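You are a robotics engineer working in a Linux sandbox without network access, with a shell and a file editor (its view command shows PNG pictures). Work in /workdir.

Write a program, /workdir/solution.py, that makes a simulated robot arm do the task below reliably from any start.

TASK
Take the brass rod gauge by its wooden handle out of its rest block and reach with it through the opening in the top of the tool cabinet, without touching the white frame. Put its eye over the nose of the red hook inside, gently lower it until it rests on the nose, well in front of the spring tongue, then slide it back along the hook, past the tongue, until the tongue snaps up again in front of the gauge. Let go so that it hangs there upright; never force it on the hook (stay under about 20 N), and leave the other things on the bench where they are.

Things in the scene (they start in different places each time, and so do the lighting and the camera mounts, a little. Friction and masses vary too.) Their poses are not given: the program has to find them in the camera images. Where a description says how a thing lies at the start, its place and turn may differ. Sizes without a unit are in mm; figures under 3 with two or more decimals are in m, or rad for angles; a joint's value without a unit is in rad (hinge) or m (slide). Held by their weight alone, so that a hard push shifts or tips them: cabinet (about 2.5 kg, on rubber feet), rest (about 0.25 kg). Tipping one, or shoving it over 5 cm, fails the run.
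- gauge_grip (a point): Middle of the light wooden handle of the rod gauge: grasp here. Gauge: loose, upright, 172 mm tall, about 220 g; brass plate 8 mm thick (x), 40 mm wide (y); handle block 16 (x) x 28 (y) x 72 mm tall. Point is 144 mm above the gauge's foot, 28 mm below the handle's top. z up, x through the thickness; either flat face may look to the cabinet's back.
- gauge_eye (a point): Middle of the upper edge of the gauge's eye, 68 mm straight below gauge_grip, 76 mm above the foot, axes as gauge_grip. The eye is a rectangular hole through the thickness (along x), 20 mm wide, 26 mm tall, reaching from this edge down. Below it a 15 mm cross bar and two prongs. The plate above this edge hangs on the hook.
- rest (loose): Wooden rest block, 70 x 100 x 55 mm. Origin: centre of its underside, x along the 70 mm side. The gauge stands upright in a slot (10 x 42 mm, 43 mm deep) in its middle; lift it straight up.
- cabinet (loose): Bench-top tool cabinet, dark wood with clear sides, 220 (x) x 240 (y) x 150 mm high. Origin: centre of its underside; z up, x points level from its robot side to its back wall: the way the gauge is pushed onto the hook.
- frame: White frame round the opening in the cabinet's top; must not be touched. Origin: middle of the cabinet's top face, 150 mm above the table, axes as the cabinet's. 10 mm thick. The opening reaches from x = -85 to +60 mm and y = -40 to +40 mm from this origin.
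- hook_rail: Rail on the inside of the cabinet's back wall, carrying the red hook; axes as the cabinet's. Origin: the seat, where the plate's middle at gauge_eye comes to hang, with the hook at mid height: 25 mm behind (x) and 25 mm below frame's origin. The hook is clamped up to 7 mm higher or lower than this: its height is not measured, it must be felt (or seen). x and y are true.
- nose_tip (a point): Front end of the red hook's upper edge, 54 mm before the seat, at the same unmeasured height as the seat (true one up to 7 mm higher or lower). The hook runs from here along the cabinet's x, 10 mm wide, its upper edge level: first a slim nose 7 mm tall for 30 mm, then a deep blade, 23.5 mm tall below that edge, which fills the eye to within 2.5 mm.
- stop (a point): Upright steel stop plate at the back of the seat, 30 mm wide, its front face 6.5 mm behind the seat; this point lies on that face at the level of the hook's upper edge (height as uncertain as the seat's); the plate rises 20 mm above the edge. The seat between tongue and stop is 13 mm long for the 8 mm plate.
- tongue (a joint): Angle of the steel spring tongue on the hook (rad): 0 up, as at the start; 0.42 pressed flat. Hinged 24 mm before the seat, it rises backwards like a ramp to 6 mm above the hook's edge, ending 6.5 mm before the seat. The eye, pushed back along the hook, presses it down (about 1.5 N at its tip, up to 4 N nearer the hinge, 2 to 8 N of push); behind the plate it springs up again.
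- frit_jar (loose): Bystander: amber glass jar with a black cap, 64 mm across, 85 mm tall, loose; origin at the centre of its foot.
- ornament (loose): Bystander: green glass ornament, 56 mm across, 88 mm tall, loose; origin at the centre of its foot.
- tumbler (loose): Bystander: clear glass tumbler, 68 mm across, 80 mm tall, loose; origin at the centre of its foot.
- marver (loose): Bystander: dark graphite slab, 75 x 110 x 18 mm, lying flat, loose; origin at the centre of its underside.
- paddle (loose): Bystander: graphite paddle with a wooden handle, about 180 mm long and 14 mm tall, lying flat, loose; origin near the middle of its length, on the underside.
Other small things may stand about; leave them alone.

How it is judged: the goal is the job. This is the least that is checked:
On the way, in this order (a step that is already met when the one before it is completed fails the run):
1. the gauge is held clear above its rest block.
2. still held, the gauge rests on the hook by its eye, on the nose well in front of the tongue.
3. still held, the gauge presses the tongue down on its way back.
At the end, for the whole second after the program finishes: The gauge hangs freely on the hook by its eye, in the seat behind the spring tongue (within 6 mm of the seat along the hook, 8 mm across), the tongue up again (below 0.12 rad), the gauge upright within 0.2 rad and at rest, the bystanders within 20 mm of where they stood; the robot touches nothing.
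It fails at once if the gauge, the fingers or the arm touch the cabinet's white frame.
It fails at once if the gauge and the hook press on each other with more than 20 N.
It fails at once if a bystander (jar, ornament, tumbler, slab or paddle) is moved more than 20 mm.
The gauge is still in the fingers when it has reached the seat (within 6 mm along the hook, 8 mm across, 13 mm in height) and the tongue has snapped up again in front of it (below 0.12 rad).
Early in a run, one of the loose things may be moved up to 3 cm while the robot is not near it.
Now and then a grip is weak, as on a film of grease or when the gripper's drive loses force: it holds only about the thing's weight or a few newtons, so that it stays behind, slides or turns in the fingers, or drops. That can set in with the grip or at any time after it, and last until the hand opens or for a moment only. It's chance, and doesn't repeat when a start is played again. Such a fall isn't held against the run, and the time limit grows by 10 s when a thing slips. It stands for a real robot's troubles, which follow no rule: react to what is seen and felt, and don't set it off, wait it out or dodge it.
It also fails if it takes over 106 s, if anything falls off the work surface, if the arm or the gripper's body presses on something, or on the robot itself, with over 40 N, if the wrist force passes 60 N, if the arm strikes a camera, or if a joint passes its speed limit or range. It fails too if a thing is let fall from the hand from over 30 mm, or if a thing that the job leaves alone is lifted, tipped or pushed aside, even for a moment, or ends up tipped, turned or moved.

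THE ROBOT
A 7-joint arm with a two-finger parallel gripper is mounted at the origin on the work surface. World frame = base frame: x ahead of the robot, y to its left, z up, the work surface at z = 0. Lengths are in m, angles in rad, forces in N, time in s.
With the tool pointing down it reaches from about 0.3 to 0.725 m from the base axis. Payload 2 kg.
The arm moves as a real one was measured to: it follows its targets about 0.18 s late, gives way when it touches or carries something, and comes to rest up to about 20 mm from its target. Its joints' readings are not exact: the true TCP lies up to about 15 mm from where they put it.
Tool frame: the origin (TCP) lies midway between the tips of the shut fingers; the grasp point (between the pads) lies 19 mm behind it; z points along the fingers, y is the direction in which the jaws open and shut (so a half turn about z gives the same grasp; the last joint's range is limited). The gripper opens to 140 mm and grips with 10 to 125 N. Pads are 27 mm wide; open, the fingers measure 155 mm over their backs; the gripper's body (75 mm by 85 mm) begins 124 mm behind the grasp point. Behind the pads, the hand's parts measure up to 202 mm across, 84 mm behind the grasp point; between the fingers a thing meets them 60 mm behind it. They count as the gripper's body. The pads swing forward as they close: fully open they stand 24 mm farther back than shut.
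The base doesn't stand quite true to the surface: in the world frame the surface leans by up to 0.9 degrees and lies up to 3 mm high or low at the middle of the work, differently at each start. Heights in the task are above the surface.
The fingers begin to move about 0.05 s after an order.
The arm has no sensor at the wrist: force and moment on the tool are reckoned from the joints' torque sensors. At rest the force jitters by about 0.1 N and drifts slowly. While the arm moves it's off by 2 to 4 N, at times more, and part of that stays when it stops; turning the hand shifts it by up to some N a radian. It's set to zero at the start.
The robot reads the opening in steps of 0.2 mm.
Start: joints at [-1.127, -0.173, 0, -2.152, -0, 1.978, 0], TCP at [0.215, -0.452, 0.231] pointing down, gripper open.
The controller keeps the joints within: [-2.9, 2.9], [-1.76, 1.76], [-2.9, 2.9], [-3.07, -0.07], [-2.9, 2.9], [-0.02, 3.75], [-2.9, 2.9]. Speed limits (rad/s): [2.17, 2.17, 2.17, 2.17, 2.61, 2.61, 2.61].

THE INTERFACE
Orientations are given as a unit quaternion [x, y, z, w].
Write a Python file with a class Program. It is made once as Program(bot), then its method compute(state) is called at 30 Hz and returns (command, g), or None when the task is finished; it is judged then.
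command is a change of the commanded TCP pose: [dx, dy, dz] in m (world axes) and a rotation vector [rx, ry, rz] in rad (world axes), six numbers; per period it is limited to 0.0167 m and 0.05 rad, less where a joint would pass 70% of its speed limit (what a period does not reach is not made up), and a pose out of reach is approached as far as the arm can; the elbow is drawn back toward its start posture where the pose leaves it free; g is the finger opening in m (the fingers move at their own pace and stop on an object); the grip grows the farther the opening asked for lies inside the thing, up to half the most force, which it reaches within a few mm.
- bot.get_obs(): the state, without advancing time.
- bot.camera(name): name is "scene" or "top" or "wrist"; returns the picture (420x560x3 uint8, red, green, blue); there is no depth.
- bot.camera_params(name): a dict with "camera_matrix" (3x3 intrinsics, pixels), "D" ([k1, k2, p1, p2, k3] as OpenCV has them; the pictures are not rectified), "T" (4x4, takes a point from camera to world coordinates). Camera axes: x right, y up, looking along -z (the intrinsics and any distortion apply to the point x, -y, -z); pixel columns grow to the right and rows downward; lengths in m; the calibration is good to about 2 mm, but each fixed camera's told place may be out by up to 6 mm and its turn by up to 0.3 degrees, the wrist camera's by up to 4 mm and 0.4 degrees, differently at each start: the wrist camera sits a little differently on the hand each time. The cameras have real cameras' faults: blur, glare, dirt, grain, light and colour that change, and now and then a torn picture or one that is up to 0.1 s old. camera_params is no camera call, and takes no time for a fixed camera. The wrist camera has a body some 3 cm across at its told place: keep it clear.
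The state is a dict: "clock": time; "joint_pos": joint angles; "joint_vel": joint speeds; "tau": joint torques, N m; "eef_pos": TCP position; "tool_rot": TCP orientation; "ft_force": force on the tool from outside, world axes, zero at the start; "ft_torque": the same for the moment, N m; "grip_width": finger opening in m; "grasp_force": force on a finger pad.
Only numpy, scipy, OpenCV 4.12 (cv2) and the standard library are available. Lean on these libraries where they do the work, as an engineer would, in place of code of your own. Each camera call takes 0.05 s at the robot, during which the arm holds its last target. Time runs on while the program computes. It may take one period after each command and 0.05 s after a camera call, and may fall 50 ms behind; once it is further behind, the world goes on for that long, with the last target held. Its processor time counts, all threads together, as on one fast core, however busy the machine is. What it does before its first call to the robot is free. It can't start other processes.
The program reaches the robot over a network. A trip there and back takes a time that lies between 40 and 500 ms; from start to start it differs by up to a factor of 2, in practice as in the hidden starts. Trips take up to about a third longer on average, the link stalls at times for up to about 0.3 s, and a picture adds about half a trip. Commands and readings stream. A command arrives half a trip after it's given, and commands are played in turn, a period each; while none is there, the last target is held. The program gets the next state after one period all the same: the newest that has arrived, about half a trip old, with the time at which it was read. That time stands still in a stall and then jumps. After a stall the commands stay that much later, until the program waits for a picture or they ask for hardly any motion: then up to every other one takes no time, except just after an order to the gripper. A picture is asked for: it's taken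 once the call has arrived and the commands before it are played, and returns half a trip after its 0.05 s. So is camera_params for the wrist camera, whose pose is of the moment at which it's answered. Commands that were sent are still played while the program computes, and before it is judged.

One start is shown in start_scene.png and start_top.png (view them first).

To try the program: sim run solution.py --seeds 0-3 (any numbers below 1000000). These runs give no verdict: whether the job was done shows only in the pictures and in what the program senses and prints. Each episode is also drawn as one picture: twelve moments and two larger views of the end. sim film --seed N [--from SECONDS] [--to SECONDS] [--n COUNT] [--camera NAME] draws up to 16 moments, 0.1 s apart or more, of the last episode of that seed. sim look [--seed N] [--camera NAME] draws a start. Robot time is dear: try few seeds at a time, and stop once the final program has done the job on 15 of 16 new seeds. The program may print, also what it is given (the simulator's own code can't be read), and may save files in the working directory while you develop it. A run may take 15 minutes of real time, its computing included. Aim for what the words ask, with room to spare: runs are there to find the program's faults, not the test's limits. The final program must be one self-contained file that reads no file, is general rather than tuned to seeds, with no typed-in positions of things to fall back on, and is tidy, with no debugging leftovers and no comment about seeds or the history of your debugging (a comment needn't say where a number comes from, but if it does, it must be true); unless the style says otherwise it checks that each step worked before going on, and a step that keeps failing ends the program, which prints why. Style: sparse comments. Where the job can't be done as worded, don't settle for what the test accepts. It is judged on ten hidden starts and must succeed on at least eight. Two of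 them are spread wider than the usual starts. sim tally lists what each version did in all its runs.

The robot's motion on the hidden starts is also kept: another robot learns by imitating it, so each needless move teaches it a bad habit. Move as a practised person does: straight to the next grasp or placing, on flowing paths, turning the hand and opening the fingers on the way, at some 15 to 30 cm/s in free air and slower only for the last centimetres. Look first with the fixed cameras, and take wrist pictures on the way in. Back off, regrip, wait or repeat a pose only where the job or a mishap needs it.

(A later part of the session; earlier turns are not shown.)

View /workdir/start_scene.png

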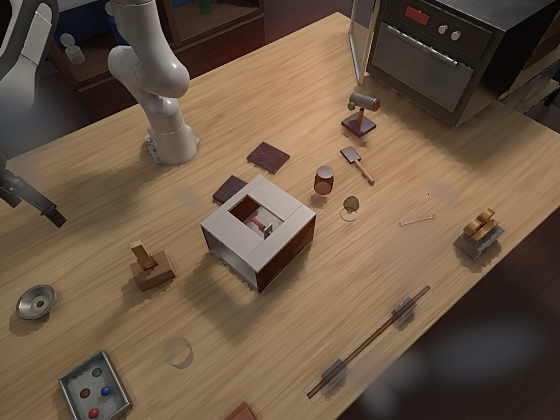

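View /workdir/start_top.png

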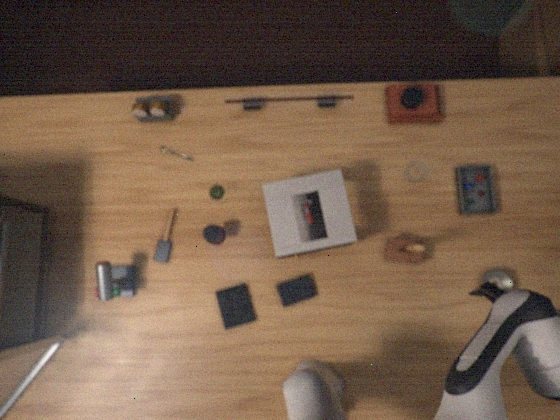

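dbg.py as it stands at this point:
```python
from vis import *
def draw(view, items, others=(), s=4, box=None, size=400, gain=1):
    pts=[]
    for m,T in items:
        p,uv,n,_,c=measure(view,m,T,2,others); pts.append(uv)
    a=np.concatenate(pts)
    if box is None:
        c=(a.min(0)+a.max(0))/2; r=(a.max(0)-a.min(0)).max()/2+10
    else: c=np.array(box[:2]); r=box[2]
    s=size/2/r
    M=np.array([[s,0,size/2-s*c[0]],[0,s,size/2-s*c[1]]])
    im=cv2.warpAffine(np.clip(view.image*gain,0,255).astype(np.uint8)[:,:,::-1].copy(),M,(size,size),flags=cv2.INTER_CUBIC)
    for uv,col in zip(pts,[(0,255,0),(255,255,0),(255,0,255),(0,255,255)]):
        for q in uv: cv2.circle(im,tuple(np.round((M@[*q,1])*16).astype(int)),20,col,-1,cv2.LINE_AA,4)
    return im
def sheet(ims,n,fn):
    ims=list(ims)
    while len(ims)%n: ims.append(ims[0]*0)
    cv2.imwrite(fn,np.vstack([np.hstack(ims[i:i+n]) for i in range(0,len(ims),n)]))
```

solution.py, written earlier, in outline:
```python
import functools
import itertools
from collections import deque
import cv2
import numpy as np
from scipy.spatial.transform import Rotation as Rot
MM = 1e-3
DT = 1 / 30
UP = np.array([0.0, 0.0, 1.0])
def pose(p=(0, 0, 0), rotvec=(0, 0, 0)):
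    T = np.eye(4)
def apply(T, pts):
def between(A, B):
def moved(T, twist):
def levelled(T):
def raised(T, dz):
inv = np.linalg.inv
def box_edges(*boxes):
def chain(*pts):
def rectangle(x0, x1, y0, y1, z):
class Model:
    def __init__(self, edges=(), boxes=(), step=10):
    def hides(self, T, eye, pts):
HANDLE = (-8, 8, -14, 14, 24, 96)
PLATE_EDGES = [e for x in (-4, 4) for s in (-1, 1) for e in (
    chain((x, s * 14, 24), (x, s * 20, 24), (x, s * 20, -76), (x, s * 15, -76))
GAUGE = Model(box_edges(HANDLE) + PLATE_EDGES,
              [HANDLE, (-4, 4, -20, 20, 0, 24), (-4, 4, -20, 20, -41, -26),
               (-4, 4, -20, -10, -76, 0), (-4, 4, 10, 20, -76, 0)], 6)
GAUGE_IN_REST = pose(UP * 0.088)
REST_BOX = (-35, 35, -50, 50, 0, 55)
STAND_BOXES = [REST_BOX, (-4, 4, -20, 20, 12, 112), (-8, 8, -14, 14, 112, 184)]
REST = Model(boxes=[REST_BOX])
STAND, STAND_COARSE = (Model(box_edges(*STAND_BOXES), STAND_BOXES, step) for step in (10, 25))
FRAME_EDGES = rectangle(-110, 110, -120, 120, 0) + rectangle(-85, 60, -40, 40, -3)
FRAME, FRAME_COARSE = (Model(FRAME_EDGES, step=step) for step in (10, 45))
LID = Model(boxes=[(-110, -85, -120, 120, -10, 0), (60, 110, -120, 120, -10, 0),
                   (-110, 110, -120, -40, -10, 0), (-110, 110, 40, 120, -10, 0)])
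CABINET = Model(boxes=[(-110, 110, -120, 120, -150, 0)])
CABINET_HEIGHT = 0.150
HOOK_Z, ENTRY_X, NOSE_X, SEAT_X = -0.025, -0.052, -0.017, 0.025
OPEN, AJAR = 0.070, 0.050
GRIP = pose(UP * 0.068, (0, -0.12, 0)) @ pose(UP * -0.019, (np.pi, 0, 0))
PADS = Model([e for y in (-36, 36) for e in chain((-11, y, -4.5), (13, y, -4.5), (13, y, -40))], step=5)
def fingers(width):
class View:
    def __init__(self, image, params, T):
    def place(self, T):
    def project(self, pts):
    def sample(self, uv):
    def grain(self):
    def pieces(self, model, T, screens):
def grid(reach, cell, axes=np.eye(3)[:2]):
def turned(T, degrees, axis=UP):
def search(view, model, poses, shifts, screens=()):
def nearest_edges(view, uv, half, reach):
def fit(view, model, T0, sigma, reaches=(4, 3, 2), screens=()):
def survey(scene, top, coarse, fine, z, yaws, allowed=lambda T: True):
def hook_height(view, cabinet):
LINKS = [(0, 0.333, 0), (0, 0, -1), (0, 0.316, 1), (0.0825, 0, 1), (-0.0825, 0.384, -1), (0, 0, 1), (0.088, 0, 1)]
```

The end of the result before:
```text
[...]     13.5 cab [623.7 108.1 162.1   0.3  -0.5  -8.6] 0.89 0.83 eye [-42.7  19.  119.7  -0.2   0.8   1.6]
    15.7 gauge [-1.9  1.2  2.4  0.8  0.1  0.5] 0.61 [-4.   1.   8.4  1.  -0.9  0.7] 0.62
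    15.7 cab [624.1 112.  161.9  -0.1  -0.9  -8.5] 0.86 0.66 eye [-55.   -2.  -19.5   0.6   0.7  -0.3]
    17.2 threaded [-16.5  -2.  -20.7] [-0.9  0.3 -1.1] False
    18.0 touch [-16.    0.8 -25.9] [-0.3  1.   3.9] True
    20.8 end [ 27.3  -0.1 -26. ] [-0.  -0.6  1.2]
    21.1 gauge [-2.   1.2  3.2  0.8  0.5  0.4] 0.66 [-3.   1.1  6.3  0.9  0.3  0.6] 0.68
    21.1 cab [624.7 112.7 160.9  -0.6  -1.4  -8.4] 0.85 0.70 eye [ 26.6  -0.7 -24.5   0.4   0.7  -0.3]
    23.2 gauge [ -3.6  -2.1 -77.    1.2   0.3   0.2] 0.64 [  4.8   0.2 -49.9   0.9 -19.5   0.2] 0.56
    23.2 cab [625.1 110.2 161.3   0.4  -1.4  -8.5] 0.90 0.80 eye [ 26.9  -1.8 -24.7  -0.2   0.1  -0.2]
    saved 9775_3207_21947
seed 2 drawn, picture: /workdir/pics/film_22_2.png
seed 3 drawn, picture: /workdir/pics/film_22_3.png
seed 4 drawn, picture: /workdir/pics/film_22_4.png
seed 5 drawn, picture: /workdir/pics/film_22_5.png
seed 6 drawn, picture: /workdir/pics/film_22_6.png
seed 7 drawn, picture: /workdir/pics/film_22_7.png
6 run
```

```bash
cd /workdir; cat > dbg.py <<'E'
import pickle,glob
from solution import *
np.set_printoptions(precision=1,suppress=True,linewidth=200)
def sh(a): return np.r_[a[:3, 3] * 1e3, Rot.from_matrix(a[:3, :3]).as_euler('xyz', degrees=True)]
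def load(k): return pickle.load(open(sorted(glob.glob('r/%s*'%k))[-1],'rb'))
def handof(o): return pose(o['eef_pos'],Rot.from_quat(o['tool_rot']).as_rotvec())
def view(p):
    if p['n']!='wrist': return View(p['im'],p['p'],p['p']['T'])
    h=handof(p['obs']);v=View(p['im'],p['p'],h@p['mount']);v.hand=h;v.screens=[(fingers(p['obs']['grip_width']),h)];return v
def draw(view, items, others=(), box=None, size=400, gain=None):
    pts=[view.pieces(m,T,others)[1] for m,T in items]
    if box is None:
        a=np.concatenate(pts);c=(a.min(0)+a.max(0))/2; r=(a.max(0)-a.min(0)).max()/2+12
    else: c=np.array(box[:2]); r=box[2]
    s=size/2/r
    M=np.array([[s,0,size/2-s*c[0]],[0,s,size/2-s*c[1]]])
    im=cv2.warpAffine(view.image[:,:,::-1].copy(),M,(size,size),flags=cv2.INTER_CUBIC)
    im=np.clip(im*(gain or 250/np.percentile(im,97)),0,255).astype(np.uint8)
    for uv,col in zip(pts,[(0,255,0),(255,255,0),(255,0,255),(0,255,255)]):
        for q in uv: cv2.circle(im,tuple(np.round((M@[*q,1])*16).astype(int)),20,col,-1,cv2.LINE_AA,4)
    return im
def sheet(ims,n,fn):
    ims=list(ims)
    while len(ims)%n: ims.append(ims[0]*0)
    cv2.imwrite(fn,np.vstack([np.hstack(ims[i:i+n]) for i in range(0,len(ims),n)]))
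E
cat > v3.py <<'E'
from dbg import *
ims=[]
log,pics,notes=load('10152')
for _,k,a in notes:
    if a[0]=='stand': ims.append(draw(view(pics[k-1]),[(STAND,a[1])],size=450))
for key in('9905','10051','10068','10026'):
    log,pics,notes=load(key)
    for _,k,a in notes:
        if a[0]=='gauge':
            v=view(pics[k-1]);ims.append(draw(v,[(GAUGE,v.hand@inv(GRIP)@a[1])],size=450))
sheet(ims,4,'pics/z.png')
log,pics,notes=load('9968')
for l in log[-45::2]: s=l[0];print('%.2f'%s['clock'],s['eef_pos']*1e3,l[1][:3,3]*1e3,s['ft_force'],s['grip_width'],s['grasp_force'])
E
python v3.py; sim film --seed 5 --from 7 --to 9.5 --n 8 --camera wrist
```

View /workdir/pics/z.png

```text
6.09 [ 502.5 -344.3  135.5] [ 504.3 -341.7  135.4] [-0.1 -3.2  0.3] 0.070065 0.0
6.58 [ 504.2 -341.9  135.5] [ 504.3 -341.7  135.4] [-0.9 -2.1  0. ] 0.070065 0.0
6.64 [ 504.1 -342.1  135.5] [ 504.3 -341.7  135.4] [-0.7 -2.6 -0.5] 0.070065 0.0
6.72 [ 504.  -342.2  135.5] [ 504.3 -341.7  135.4] [-0.3 -3.  -0.2] 0.070065 0.0
6.78 [ 504.  -342.2  135.5] [ 504.3 -341.7  135.4] [-0.2 -2.9 -0.1] 0.070065 0.0
6.84 [ 504.  -342.2  135.5] [ 504.3 -341.7  135.4] [-0.2 -3.1 -0.3] 0.060031 0.0
6.91 [ 504.  -342.2  135.5] [ 504.3 -341.7  135.4] [-0.3 -3.  -0.4] 0.043423 0.0
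6.98 [ 504.1 -342.3  135.6] [ 504.3 -341.7  135.5] [ 0.1 -3.2 -0.8] 0.026815000000000002 61.04501724243164
7.05 [ 504.4 -342.6  135.9] [ 504.3 -341.7  136. ] [-1.9 -2.9 -3.2] 0.026815000000000002 60.94555377960205
7.12 [ 504.4 -342.6  135.8] [ 504.3 -341.7  137.3] [-2.  -3.  -2.5] 0.026815000000000002 60.97678899765015
7.17 [ 504.4 -342.5  135.8] [ 504.3 -341.7  139.7] [-1.6 -3.4 -2. ] 0.026642 61.26912832260132
7.23 [ 504.4 -342.5  135.8] [ 504.3 -341.7  143.3] [-1.8 -3.2 -2.6] 0.027334 33.704867362976074
7.32 [ 504.4 -342.5  135.8] [ 504.3 -341.7  148.4] [-2.3 -3.5 -1.5] 0.027853 4.9175117164850235
7.38 [ 504.5 -342.6  135.9] [ 504.3 -341.7  154.9] [-2.  -3.5 -2.2] 0.027853 4.322998970746994
7.44 [ 505.  -342.8  136.5] [ 504.3 -341.7  163.2] [-2.9 -2.6 -2. ] 0.027853 4.208602532744408
7.51 [ 505.9 -343.1  138.2] [ 504.3 -341.7  173. ] [-1.6 -1.  -2.6] 0.027853 4.011845514178276
7.58 [ 506.3 -343.2  141.4] [ 504.3 -341.7  184. ] [-1.1 -1.9 -2.8] 0.027853 3.6886177584528923
7.64 [ 506.5 -343.3  146.3] [ 504.4 -341.3  196. ] [-1.1 -1.3 -3.4] 0.027853 3.2330286875367165
7.72 [ 506.3 -343.3  153.6] [ 504.5 -339.7  208.6] [-2.8 -2.2 -2. ] 0.027853 2.8549623861908913
7.78 [ 506.1 -343.4  160.5] [ 504.7 -336.6  221.4] [-1.7 -0.4 -2.7] 0.027853 4.0996357798576355
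7.84 [ 505.8 -343.5  169.8] [ 505.  -331.4  234.1] [-0.9 -3.1 -3.1] 0.027853 4.1948530822992325
7.91 [ 505.5 -343.7  180.5] [ 505.5 -323.9  246.1] [-2.4 -3.1 -0.9] 0.02768 4.191716909408569
7.98 [ 505.1 -344.1  194.1] [ 505.9 -319.4  251.8] [-0.7 -2.  -1.9] 0.013148 0.0
picture: /workdir/pics/part_0_5.png
```

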